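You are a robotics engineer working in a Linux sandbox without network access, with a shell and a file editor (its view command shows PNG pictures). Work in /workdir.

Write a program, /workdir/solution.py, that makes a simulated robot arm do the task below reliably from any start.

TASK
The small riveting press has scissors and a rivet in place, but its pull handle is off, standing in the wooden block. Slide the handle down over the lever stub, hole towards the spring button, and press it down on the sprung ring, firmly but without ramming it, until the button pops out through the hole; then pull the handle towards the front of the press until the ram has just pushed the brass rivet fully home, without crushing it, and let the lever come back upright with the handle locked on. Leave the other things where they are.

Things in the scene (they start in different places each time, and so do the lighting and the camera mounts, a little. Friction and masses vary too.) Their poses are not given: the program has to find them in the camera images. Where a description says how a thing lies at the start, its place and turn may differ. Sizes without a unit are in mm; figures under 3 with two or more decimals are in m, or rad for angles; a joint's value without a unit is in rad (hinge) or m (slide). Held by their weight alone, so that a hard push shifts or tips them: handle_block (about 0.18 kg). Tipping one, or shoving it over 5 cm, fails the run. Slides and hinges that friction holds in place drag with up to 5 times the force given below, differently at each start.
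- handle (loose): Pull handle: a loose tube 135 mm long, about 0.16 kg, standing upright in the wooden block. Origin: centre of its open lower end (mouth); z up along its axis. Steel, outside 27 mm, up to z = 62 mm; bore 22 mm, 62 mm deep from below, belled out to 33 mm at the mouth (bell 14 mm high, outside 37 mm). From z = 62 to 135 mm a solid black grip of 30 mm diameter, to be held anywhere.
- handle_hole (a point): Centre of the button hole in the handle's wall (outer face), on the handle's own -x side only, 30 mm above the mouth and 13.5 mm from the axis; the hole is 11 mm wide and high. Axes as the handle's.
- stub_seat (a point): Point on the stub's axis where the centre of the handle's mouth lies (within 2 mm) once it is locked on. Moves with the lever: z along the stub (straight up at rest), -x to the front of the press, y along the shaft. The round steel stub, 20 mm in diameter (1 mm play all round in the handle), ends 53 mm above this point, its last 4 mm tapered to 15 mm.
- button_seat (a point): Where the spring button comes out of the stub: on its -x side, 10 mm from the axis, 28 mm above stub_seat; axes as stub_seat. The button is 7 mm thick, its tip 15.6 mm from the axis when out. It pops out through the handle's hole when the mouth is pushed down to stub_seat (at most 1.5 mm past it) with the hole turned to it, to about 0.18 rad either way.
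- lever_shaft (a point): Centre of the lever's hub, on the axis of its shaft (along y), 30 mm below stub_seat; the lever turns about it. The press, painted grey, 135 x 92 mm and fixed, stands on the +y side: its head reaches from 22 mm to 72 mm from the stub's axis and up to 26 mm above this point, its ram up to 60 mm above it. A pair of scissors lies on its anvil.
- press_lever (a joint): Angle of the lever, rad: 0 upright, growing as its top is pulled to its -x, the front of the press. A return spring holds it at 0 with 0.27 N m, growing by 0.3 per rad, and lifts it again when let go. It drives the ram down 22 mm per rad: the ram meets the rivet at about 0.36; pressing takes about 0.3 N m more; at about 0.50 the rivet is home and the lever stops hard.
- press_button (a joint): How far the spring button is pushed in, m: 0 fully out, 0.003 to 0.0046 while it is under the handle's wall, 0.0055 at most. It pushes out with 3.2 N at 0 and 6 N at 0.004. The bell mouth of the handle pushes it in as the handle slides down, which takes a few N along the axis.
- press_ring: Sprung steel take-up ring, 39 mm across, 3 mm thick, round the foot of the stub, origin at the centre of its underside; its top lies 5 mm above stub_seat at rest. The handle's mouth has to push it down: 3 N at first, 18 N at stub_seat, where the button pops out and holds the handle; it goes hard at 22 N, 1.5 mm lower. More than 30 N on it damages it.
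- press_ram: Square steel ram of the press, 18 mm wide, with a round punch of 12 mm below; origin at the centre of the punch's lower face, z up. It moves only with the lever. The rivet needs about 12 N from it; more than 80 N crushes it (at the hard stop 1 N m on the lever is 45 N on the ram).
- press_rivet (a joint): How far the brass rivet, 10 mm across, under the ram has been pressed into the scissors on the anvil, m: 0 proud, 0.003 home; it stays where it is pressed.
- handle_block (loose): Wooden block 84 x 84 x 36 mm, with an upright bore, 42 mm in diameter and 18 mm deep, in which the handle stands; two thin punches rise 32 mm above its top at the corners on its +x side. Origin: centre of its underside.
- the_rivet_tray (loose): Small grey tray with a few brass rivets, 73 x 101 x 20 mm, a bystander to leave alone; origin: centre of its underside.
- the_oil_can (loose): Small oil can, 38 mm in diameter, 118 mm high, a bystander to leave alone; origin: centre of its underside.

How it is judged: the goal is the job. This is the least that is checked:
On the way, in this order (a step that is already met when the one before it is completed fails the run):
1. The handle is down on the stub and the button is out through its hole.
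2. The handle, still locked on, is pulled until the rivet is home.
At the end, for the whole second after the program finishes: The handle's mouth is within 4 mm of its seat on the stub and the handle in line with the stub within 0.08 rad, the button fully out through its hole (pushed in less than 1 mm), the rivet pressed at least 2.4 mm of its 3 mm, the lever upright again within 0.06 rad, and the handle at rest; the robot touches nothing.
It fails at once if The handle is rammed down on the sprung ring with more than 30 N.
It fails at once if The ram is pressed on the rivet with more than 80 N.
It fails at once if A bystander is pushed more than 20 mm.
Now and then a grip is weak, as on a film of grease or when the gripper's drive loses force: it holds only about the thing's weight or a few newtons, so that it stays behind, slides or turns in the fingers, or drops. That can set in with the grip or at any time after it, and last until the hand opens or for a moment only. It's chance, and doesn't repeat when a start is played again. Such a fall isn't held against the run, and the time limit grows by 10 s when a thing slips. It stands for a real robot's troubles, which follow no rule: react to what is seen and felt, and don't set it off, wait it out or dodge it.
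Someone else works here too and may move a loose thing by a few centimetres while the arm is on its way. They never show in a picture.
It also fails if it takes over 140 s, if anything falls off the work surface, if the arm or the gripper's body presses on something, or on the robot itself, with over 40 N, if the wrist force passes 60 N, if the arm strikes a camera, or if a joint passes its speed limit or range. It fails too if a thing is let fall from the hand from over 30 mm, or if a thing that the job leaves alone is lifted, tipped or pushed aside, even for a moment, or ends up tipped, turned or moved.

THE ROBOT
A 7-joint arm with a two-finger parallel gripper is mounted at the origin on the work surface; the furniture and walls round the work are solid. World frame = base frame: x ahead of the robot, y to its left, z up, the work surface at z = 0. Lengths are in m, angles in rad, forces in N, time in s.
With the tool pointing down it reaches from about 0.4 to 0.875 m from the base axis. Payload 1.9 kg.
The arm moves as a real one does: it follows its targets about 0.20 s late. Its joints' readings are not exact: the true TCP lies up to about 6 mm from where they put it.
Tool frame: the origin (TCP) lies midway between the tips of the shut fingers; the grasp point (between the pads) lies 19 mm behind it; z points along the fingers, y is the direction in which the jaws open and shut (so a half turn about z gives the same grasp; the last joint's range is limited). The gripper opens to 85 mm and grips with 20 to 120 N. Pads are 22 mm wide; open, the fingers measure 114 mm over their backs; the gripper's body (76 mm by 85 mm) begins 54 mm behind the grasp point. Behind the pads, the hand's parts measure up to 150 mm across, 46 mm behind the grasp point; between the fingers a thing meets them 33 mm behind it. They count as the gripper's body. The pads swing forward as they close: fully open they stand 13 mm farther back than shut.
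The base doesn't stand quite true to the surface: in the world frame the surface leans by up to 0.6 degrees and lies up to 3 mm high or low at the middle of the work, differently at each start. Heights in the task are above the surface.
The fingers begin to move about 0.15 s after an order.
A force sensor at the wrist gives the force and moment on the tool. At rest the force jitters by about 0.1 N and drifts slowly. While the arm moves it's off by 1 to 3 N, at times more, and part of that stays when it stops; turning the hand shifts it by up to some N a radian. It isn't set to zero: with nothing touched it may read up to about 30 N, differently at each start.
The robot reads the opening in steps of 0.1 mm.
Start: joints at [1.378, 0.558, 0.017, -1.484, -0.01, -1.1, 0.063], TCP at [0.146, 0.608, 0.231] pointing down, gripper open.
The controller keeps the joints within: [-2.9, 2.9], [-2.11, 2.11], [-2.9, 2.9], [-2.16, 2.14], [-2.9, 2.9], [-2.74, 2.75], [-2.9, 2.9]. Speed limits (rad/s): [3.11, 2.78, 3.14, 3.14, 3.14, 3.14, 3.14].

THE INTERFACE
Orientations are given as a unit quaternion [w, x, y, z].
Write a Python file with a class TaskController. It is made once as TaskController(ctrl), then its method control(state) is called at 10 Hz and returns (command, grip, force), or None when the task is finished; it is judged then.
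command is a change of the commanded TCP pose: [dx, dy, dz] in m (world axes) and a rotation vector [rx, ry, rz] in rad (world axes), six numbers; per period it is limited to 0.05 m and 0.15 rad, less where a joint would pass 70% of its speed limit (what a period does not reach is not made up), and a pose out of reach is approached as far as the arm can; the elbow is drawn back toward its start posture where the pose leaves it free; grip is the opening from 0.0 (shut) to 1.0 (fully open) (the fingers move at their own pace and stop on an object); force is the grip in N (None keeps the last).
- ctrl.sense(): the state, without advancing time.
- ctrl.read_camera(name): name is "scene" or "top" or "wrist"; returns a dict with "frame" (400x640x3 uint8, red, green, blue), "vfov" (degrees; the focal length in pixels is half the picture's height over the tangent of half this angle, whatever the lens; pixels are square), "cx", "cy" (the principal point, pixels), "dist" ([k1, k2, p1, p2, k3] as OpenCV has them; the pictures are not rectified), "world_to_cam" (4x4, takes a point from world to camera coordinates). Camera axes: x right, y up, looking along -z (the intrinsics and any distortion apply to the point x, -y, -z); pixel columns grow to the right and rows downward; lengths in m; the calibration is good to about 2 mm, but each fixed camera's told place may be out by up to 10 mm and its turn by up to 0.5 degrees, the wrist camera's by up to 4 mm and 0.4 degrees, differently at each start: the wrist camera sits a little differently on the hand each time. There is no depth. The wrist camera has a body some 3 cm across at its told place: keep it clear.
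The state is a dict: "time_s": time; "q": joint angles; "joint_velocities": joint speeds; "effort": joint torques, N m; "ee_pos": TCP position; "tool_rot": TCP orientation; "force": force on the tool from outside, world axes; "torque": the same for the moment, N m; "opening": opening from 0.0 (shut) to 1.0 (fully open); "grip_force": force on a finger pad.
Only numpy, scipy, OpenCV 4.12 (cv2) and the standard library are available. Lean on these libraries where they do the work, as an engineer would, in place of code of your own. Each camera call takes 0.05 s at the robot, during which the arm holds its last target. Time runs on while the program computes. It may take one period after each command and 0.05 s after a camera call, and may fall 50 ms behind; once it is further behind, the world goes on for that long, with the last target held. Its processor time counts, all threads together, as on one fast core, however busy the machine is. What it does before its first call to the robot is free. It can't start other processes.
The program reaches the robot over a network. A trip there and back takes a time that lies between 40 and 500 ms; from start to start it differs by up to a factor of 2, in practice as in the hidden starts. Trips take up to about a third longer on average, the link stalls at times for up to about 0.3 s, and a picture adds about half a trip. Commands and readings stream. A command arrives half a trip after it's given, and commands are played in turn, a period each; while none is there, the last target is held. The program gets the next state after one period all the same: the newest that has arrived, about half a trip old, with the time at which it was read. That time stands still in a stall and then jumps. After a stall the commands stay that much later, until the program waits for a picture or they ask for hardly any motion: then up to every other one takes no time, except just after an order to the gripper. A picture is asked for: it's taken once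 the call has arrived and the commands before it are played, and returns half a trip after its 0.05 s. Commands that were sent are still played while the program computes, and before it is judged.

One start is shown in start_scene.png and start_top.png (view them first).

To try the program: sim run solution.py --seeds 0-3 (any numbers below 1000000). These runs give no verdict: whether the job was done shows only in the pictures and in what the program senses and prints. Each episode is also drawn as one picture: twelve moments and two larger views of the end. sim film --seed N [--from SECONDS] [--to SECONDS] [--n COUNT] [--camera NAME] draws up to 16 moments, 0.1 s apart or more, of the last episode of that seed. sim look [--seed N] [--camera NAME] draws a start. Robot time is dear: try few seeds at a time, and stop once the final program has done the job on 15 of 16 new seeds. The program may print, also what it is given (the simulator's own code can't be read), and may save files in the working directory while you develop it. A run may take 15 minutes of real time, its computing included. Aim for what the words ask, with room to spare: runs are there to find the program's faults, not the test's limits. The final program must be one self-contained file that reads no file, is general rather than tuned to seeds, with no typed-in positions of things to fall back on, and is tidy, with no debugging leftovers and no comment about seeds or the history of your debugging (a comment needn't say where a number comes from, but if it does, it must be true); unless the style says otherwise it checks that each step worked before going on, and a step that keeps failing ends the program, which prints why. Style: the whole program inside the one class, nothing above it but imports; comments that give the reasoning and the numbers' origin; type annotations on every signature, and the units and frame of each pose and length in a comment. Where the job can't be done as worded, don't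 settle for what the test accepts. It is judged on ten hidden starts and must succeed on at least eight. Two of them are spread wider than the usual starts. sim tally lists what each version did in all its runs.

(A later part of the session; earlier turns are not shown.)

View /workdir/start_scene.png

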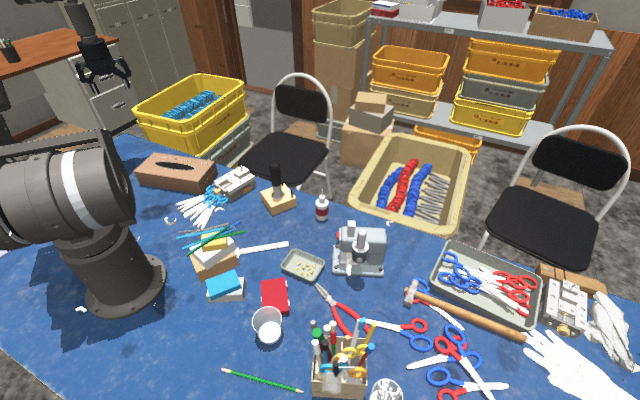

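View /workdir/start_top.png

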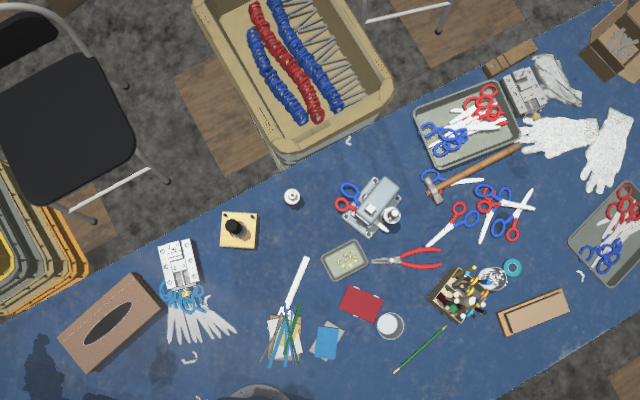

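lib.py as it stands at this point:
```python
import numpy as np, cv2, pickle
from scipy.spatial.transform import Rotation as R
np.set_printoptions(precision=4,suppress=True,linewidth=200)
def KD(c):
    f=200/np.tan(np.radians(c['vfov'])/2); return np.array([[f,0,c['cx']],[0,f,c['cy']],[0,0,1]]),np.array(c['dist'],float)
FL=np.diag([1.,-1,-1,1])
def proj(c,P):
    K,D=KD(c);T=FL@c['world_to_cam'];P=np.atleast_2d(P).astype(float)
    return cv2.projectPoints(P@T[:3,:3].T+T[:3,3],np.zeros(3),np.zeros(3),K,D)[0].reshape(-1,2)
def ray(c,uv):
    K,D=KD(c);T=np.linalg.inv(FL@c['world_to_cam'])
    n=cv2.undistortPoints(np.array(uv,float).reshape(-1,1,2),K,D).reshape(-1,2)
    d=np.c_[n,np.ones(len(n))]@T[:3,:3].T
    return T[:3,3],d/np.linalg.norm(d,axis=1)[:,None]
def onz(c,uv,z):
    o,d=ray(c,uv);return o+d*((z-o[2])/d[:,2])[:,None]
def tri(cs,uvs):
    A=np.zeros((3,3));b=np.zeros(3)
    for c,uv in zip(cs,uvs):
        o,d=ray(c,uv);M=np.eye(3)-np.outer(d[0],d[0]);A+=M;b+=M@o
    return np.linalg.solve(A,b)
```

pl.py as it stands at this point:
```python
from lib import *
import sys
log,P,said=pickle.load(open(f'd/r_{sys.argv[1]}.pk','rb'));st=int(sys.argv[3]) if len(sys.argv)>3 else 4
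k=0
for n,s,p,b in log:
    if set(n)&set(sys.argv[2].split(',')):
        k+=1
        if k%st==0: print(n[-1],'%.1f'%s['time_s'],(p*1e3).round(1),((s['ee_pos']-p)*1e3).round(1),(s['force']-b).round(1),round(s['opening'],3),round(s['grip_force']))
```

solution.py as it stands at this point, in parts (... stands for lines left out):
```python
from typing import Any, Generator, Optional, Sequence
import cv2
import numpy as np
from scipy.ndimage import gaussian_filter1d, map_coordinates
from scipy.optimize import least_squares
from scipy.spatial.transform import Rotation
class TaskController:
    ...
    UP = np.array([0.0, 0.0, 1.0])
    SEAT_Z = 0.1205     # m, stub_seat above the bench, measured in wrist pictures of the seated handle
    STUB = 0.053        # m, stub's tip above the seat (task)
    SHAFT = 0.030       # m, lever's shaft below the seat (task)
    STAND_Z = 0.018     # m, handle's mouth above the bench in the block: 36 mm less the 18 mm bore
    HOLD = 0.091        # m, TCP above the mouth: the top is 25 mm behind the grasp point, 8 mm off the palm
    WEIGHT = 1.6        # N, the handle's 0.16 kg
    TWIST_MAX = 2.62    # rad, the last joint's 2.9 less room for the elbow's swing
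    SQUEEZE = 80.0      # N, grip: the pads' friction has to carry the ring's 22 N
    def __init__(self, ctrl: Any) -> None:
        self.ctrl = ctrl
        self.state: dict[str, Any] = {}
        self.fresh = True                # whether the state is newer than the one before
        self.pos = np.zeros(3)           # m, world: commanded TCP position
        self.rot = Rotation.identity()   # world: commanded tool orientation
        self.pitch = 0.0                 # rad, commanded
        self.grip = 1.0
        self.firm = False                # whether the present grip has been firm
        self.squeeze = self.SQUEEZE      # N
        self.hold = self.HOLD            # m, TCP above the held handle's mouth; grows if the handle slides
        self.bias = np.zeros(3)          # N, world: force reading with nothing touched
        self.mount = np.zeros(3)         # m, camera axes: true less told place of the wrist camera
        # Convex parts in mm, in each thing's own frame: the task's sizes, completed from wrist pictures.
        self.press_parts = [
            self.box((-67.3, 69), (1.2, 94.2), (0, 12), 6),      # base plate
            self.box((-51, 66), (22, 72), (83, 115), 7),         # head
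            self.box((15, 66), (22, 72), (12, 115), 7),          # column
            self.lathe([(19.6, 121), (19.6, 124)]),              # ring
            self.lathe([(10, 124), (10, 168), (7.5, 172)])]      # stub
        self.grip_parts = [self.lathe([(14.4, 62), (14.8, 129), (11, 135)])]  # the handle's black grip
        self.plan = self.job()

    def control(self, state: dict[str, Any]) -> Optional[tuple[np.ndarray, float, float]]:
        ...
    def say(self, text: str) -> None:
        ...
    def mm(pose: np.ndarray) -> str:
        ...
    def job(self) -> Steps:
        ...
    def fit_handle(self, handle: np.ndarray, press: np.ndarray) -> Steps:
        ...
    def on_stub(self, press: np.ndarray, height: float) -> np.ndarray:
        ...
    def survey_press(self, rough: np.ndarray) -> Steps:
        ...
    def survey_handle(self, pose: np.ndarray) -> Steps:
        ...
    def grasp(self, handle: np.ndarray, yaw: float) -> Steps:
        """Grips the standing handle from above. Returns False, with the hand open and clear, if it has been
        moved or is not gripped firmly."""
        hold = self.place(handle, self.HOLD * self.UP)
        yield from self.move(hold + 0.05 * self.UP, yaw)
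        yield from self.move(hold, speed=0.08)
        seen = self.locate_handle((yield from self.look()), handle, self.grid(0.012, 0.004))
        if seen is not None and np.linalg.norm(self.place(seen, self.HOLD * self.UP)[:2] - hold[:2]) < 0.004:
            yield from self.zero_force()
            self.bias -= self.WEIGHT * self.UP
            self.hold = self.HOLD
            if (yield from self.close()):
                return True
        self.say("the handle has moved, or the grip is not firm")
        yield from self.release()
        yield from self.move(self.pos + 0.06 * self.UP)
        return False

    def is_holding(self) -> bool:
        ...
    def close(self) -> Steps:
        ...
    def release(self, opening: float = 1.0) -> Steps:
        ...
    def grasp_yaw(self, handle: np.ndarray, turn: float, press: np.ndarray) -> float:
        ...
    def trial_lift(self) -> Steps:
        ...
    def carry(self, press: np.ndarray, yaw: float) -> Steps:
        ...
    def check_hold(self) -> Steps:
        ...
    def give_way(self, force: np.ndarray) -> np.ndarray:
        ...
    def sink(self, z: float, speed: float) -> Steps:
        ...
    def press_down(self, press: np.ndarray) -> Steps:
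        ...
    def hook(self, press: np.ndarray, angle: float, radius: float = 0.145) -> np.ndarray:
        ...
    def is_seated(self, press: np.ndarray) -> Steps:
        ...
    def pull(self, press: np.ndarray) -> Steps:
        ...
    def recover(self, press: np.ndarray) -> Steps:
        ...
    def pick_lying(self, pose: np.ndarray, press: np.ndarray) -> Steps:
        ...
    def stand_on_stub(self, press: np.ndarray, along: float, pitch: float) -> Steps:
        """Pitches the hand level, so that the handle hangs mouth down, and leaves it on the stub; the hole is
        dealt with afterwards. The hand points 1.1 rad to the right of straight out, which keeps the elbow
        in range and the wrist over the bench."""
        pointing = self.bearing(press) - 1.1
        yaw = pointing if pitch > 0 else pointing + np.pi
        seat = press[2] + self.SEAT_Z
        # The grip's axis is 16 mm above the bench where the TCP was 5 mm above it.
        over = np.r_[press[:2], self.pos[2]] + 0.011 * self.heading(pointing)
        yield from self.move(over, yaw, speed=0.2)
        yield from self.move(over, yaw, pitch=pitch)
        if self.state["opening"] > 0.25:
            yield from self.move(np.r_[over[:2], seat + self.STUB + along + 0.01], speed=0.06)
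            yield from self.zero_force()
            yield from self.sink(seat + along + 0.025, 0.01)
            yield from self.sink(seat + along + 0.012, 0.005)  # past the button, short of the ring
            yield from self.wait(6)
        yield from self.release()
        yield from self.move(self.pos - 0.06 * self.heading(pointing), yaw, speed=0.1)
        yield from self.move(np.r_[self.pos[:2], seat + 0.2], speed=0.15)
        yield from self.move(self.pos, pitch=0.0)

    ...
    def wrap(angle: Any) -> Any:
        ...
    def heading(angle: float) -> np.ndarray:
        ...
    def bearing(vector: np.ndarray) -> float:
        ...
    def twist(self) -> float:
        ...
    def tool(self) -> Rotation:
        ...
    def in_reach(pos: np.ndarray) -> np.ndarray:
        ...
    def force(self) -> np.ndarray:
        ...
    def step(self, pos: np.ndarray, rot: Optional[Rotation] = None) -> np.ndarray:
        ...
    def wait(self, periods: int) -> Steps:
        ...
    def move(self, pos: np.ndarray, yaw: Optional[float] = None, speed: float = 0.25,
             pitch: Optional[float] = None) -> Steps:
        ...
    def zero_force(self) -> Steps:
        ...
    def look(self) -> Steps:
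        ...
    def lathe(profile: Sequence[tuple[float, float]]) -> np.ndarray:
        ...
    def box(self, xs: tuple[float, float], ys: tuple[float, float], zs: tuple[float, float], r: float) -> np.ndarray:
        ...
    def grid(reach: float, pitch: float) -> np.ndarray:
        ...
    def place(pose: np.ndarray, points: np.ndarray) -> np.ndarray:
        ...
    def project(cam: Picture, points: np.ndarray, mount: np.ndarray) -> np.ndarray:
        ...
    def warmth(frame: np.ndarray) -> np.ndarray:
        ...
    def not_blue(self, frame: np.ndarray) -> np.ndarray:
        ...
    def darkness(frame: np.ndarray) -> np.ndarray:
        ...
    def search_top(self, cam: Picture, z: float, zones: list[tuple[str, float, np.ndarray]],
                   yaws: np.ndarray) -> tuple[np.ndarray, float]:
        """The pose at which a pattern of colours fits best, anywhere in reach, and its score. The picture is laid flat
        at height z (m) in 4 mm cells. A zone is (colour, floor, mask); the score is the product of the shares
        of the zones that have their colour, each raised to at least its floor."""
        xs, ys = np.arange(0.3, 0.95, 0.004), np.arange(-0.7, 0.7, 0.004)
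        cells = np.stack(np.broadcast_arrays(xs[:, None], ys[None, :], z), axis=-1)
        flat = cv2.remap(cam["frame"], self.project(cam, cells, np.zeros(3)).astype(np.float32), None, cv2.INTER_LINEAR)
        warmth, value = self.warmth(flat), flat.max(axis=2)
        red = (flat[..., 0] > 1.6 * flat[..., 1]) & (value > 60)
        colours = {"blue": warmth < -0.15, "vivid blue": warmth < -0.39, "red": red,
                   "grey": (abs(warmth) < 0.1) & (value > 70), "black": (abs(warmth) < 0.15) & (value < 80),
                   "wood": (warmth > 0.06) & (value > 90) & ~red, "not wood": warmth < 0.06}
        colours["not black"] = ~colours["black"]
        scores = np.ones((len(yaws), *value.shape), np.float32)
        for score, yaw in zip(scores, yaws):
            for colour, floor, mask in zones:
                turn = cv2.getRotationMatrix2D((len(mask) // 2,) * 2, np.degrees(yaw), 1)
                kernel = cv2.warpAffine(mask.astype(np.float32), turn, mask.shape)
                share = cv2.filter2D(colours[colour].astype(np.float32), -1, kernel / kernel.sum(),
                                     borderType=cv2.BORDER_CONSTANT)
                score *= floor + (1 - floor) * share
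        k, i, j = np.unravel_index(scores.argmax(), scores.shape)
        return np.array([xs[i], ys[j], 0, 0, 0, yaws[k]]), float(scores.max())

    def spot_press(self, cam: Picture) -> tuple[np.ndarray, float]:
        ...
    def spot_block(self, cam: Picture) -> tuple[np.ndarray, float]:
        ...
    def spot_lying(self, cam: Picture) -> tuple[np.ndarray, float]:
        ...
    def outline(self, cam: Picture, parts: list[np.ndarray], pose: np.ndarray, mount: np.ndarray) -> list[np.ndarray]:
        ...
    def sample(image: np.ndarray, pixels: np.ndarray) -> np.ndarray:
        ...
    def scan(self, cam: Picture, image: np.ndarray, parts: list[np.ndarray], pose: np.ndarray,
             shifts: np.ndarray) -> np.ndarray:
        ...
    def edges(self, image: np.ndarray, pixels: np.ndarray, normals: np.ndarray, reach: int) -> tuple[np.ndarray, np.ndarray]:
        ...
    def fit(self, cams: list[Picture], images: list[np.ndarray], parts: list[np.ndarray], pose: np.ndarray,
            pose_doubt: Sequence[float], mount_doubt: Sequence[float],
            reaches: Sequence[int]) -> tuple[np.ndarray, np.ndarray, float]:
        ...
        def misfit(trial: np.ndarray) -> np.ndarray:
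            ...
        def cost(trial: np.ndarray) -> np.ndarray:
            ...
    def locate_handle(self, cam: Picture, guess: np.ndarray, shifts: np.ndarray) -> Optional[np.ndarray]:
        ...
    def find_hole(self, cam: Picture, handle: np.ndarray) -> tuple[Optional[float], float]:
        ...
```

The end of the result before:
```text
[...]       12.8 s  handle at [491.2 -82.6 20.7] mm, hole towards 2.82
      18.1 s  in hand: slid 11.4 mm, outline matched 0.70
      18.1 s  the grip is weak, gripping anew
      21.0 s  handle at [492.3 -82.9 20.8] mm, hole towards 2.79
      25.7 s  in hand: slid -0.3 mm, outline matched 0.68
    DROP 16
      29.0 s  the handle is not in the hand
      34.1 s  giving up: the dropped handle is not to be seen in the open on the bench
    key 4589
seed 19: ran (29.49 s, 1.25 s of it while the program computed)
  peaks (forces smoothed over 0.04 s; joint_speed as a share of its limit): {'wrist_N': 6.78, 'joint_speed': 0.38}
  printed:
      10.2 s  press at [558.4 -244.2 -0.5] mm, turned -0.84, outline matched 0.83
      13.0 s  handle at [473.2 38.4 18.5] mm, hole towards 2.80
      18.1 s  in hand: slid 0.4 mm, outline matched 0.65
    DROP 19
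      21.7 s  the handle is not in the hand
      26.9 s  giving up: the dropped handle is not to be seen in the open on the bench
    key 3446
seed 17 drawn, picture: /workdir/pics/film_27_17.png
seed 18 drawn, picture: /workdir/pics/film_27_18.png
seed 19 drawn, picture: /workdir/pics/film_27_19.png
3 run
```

```bash
cd /workdir; python3 -c "
from lib import *
im=[]
for k in ('1991','10819','4589','3446'):
  log,P,said=pickle.load(open(f'd/r_{k}.pk','rb'));t=[c for c in P if c['name']=='top'][-1]
  im.append(cv2.resize(t['frame'][80:380,100:580,::-1],(640,400)))
log,P,said=pickle.load(open(f'd/r_1991.pk','rb'));im+=[P[-3]['frame'][...,::-1],P[-1]['frame'][...,::-1]]
cv2.imwrite('m.png',np.vstack([np.hstack(im[i:i+2]) for i in (0,2,4)]))"; python3 pl.py 1991 stand_on_stub 4;  sim film --seed 13 --from 42 --to 65 --n 16
```

View /workdir/m.png

```text
move 45.3 [ 498.3 -239.8  282.3] [-32.7  80.5 -12. ] [-0.2  0.3 -2. ] 0.313 79
move 45.7 [ 510.2 -295.9  282.3] [-31.2 117.9   4.8] [-0.1  1.2 -0.3] 0.313 79
move 46.0 [ 510.2 -295.9  282.3] [-4.2 27.2  3. ] [-1.2 -1.6 -3. ] 0.313 79
move 46.5 [ 510.2 -295.9  282.3] [ 3.  -1.4  3.5] [-0.  -0.8  0.2] 0.313 79
move 46.9 [ 510.2 -295.9  282.3] [1.7 0.3 0.7] [ 0.3  0.1 -2.2] 0.313 79
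move 47.3 [ 510.2 -295.9  282.3] [1.8 0.3 4.5] [ 0.1  0.7 -1. ] 0.313 79
move 47.7 [ 510.2 -295.9  282.3] [1.9 0.8 3.5] [ 0.3  0.  -1.5] 0.313 79
move 48.1 [ 510.2 -295.9  282.3] [2.3 1.5 1.9] [ 0.5  0.1 -2.2] 0.313 79
move 48.5 [ 510.2 -295.9  282.3] [ 3.9  2.5 -0.6] [-0.6  0.  -2. ] 0.313 79
move 48.9 [ 510.2 -295.9  279.3] [3.8 2.3 1.7] [-0.7  1.3 -2.8] 0.313 79
wait 49.3 [ 510.2 -295.9  262.3] [ 0.7  0.5 20.2] [ 0.   1.  -2.7] 0.313 79
wait 49.7 [ 510.2 -295.9  262.3] [ 0.1  0.7 11.1] [ 0.2  1.3 -2.9] 0.313 79
wait 50.0 [ 510.2 -295.9  262.3] [-0.2  0.6  2.3] [ 1.1  0.5 -3.1] 0.313 79
sink 50.5 [ 510.2 -295.9  261.3] [-1.4 -0.1  2.1] [ 0.  -0.1  0. ] 0.313 79
sink 50.9 [ 510.2 -295.9  257.3] [0.1 0.3 6. ] [ 0.1  0.1 -0.1] 0.313 79
sink 51.3 [ 510.2 -295.9  253.3] [0.2 0.7 6.9] [-0.1  0.1 -0.4] 0.313 79
sink 51.7 [ 510.2 -295.9  249.3] [-0.   0.2  7.1] [ 0.   0.3 -0.1] 0.313 79
sink 52.1 [ 510.2 -295.9  245.3] [0.4 0.3 7.3] [0.9 0.3 0.3] 0.313 79
sink 52.5 [ 510.2 -295.9  241.3] [0.3 0.3 7.2] [ 0.7 -0.1  0.3] 0.313 79
sink 52.9 [ 510.2 -295.9  237.3] [0.1 0.3 7.2] [-0.2  0.2 -0.2] 0.313 79
sink 53.3 [ 510.2 -295.9  233.3] [0.2 0.3 7.3] [-0.   0.1 -0.3] 0.313 79
sink 53.7 [ 510.2 -295.9  229.3] [0.2 0.3 7.2] [0.1 0.1 0.3] 0.313 79
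sink 54.1 [ 510.2 -295.9  225.3] [0.2 0.3 7.4] [ 0.4 -0.2  0.5] 0.313 79
sink 54.5 [ 510.2 -295.9  222.8] [0.2 0.3 5.7] [0.2 0.2 0.4] 0.313 79
sink 54.9 [ 510.2 -295.9  220.8] [0.2 0.3 4.1] [ 0.1 -0.  -0.1] 0.313 79
sink 55.3 [ 510.2 -295.9  218.8] [0.1 0.3 4.1] [ 0.  -0.1  0. ] 0.313 79
sink 55.7 [ 510.2 -295.9  216.8] [0.1 0.2 4.1] [ 0.4 -0.1  0. ] 0.313 79
sink 56.1 [ 510.2 -295.9  214.8] [0.  0.1 4.2] [0.  0.1 0.6] 0.313 79
sink 56.5 [ 510.2 -295.9  212.8] [-0.3 -0.1  4.4] [-1.9  0.8  2.9] 0.313 79
wait 56.9 [ 510.2 -295.9  211.3] [-0.2 -0.2  3.9] [-2.8  0.9  3.6] 0.313 79
wait 57.3 [ 510.2 -295.9  211.3] [-0.2 -0.3  1.9] [-3.   1.4  3.7] 0.313 79
wait 57.7 [ 510.2 -295.9  211.3] [-0.2 -0.1  0.5] [-3.5  0.7  3.9] 0.313 79
wait 58.0 [ 510.2 -295.9  211.3] [ 0.3 -0.   0.1] [0.5 0.3 2. ] 0.411 0
move 58.4 [ 512.4 -259.   211.3] [ -1.2 -36.4   0. ] [ 0.1 -0.2  2.3] 1.0 0
move 58.9 [ 512.5 -235.9  215.5] [ -1.5 -50.   -4.6] [-0.8 -0.6  1.9] 1.0 0
move 59.3 [ 512.5 -235.9  287.3] [  1.1  -6.9 -75.5] [-0.1 -0.4  1. ] 1.0 0
move 59.7 [ 512.5 -235.9  321.3] [  3.3   2.7 -82.8] [ 1.6 -0.7  0.4] 1.0 0
move 60.1 [ 512.5 -235.9  321.3] [ 1.4  1.2 -9.2] [ 0.1 -0.3  2.5] 1.0 0
move 60.5 [ 512.5 -235.9  321.3] [0.1 0.8 4.2] [0.3 0.1 1.9] 1.0 0
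move 60.9 [ 512.5 -235.9  321.3] [-2.6 -0.4  2. ] [1.  0.1 1.4] 1.0 0
move 61.3 [ 512.5 -235.9  321.3] [-5.5 -1.4  0.4] [ 0.2 -0.2  3.2] 1.0 0
move 61.7 [ 512.5 -235.9  321.3] [-6.2 -1.3 -0.7] [ 0.1 -0.4  3.1] 1.0 0
move 62.1 [ 512.5 -235.9  321.3] [-4.9 -0.6 -1.5] [ 0.2 -0.8  2.7] 1.0 0
move 62.5 [ 512.5 -235.9  321.3] [-5.  -0.3 -1.2] [-0.6  0.5  2.5] 1.0 0
picture: /workdir/pics/part_2_13.png
```

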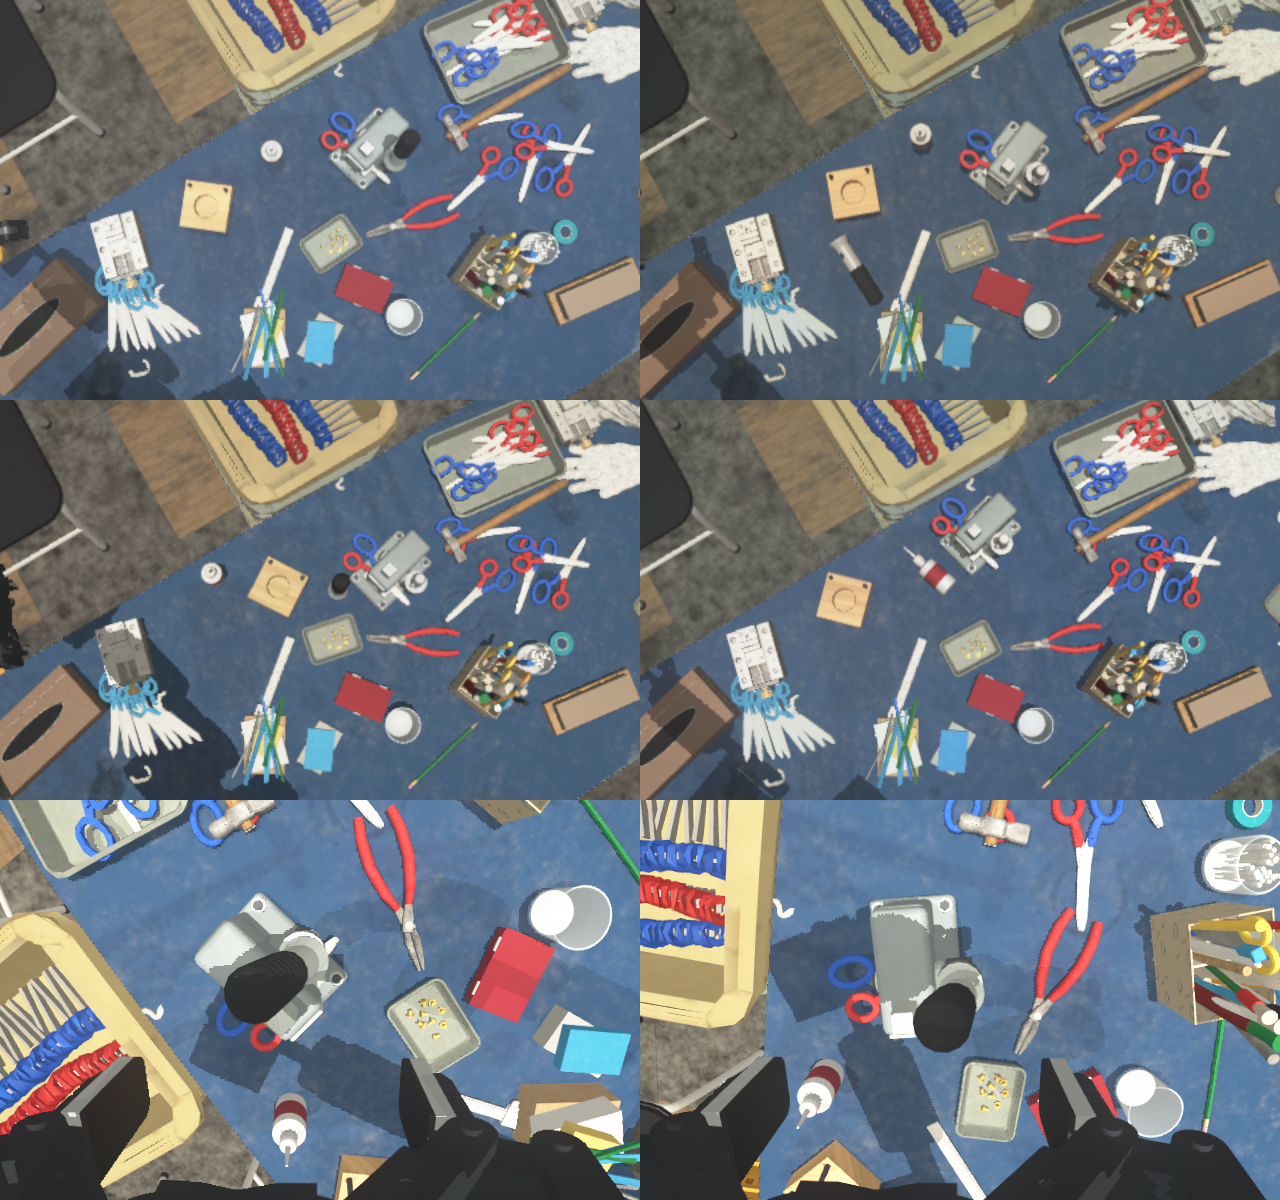

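```bash
cd /workdir; python3 - <<'E'
s=open('solution.py').read()
def rep(a,b):
    global s
    assert s.count(a)==1,a
    s=s.replace(a,b)
def between(a,b,new):
    global s
    i=s.index(a);j=s.index(b,i);s=s[:i]+new+s[j:]
rep("yield from self.sink(seat + along + 0.025, 0.01)\n            yield from self.sink(seat + along + 0.012, 0.005)  # past the button, short of the ring",
"# In this posture the height is unsure by some 7 mm, so the ring is felt for: left on the button,\n            # the handle would lean.\n            yield from self.sink(seat + along + 0.017, 0.01)\n            yield from self.sink(seat + along - 0.008, 0.0025)")
between("        yield from self.move(hold + 0.05 * self.UP, yaw)",'        self.say("the handle has moved','''        # One look just above it and one astride it, as someone may have moved it since.
        for height, speed in ((0.05, 0.25), (0.0, 0.08)):
            yield from self.move(self.in_reach(hold + height * self.UP), yaw, speed)
            seen = self.locate_handle((yield from self.look()), handle, self.grid(0.012, 0.004))
            if seen is None or np.linalg.norm(self.place(seen, self.HOLD * self.UP)[:2] - hold[:2]) > 0.004:
                break
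        else:
            yield from self.zero_force()
            self.bias -= self.WEIGHT * self.UP
            self.hold = float(self.pos[2] - hold[2]) + self.HOLD
            if (yield from self.close()):
                return True
''')
rep("            self.hold = float(self.pos[2] - hold[2]) + self.HOLD\n","            self.hold = self.HOLD\n")
rep("yield from self.move(self.in_reach(hold + height * self.UP), yaw, speed)","yield from self.move(hold + height * self.UP, yaw, speed)")
open('solution.py','w').write(s)
E
cat > mis_tail.py <<'E'

_B2=TaskController
class TaskController(_B2):
    n=0
    def survey_handle(s,p):
        h,a=yield from super().survey_handle(p); s.n+=1
        return h,a+(0.3 if s.n==1 else 0)
E
cat solution.py dbg_tail.py > dbg.py; cat dbg.py drop_tail.py > drop.py; cat dbg.py mis_tail.py > mis.py; sim run drop.py --seeds 13; sim run mis.py --seeds 20
```

```bash
cd /workdir; for s in $(seq 100 139); do f=$(sim look --seed $s --camera top | sed 's/picture: //'); mv $f tops/$s.png; done; cat > g11.py <<'E'
from lib import *
import solution,glob
src=open('solution.py').read().replace("        return np.array([xs[i], ys[j], 0, 0, 0, yaws[k]]), float(scores.max())","        m=scores.max(0).copy();m[max(i-15,0):i+15,max(j-15,0):j+15]=0\n        return np.array([xs[i], ys[j], yaws[k],scores.max(),m.max()])")
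ns={};exec(src,ns);v=ns['TaskController'](None);cam=pickle.load(open(glob.glob('d/p0*')[0],'rb'))['top'];o=[]
for f in sorted(glob.glob('tops/*')):
    cam['frame']=cv2.imread(f)[...,::-1].copy();o.append(np.r_[v.spot_press(cam),v.spot_block(cam)])
o=np.array(o);print(o.min(0),o.max(0),np.sort(o[:,3]/o[:,4])[:6],np.sort(o[:,8]/o[:,9])[:6],np.sort(np.hypot(o[:,5],o[:,6]))[:4],sep='\n')
E
python3 g11.py
```

```text
seed 13: ran (121.71 s, 1.41 s of it while the program computed)
  peaks (forces smoothed over 0.04 s; joint_speed as a share of its limit): {'wrist_N': 22.7, 'joint_speed': 0.39}
  printed:
      10.2 s  press at [510.6 -284.9 0.8] mm, turned -0.80, outline matched 0.86
      13.1 s  handle at [441.5 45.1 21.0] mm, hole towards 2.85
      19.1 s  in hand: slid -0.0 mm, outline matched 0.58
    DROP 18
      23.0 s  the handle is not in the hand
      34.3 s  handle lies at [493.7 -90.0 0.8] mm, towards -1.82, outline matched 1.00
      75.7 s  handle at [511.1 -284.2 125.0] mm, hole not seen
      78.0 s  handle at [510.7 -283.1 124.9] mm, hole not seen
      80.5 s  handle at [509.7 -282.9 125.3] mm, hole not seen
      83.1 s  handle at [508.8 -283.9 125.0] mm, hole towards 0.76
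      98.1 s  pressed with 21.1 N, seat felt -0.1 mm above where it was seen
     101.2 s  handle 0.3 mm above its seat, leaning 0.014
     115.0 s  lever at 0.549 with 0.77 N m
     119.6 s  handle 0.5 mm above its seat, leaning 0.010
     120.0 s  done
    key 1991
seed 13 drawn, picture: /workdir/pics/film_28_13.png
1 run
seed 20: ran (86.26 s, 0.69 s of it while the program computed)
  peaks (forces smoothed over 0.04 s; joint_speed as a share of its limit): {'wrist_N': 21.1, 'joint_speed': 0.38}
  printed:
      10.4 s  press at [612.2 -275.4 3.3] mm, turned -0.82, outline matched 0.79
      12.7 s  handle at [534.0 -82.6 19.0] mm, hole towards 2.86
      19.2 s  in hand: slid 1.0 mm, outline matched 0.52
      22.6 s  in hand: slid 0.0 mm, outline matched 0.49
      28.7 s  in hand: slid 0.7 mm, outline matched 0.46
      40.7 s  pressed with 20.2 N, seat felt -0.3 mm above where it was seen
      43.7 s  handle 4.0 mm above its seat, leaning 0.012
      46.8 s  handle at [611.3 -274.8 128.0] mm, hole towards 1.92
      58.7 s  pressed with 19.3 N, seat felt 0.3 mm above where it was seen
      62.1 s  handle 0.1 mm above its seat, leaning 0.019
      79.2 s  lever at 0.586 with 0.80 N m
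      84.1 s  handle -0.2 mm above its seat, leaning 0.016
      84.6 s  done
    key 9164
seed 20 drawn, picture: /workdir/pics/film_29_20.png
1 run
```

```text
[ 0.46   -0.328  -0.8727  0.3219  0.0854  0.444  -0.14   -0.7854  0.3398  0.1307]
[ 0.664  -0.18   -0.3491  0.4992  0.1607  0.588   0.112   0.5236  0.5599  0.1609]
[2.5583 2.5992 2.7565 2.7688 2.7974 2.8304]
[2.3181 2.4224 2.4845 2.6141 2.7431 2.8026]
[0.4449 0.4537 0.4581 0.4621]
```

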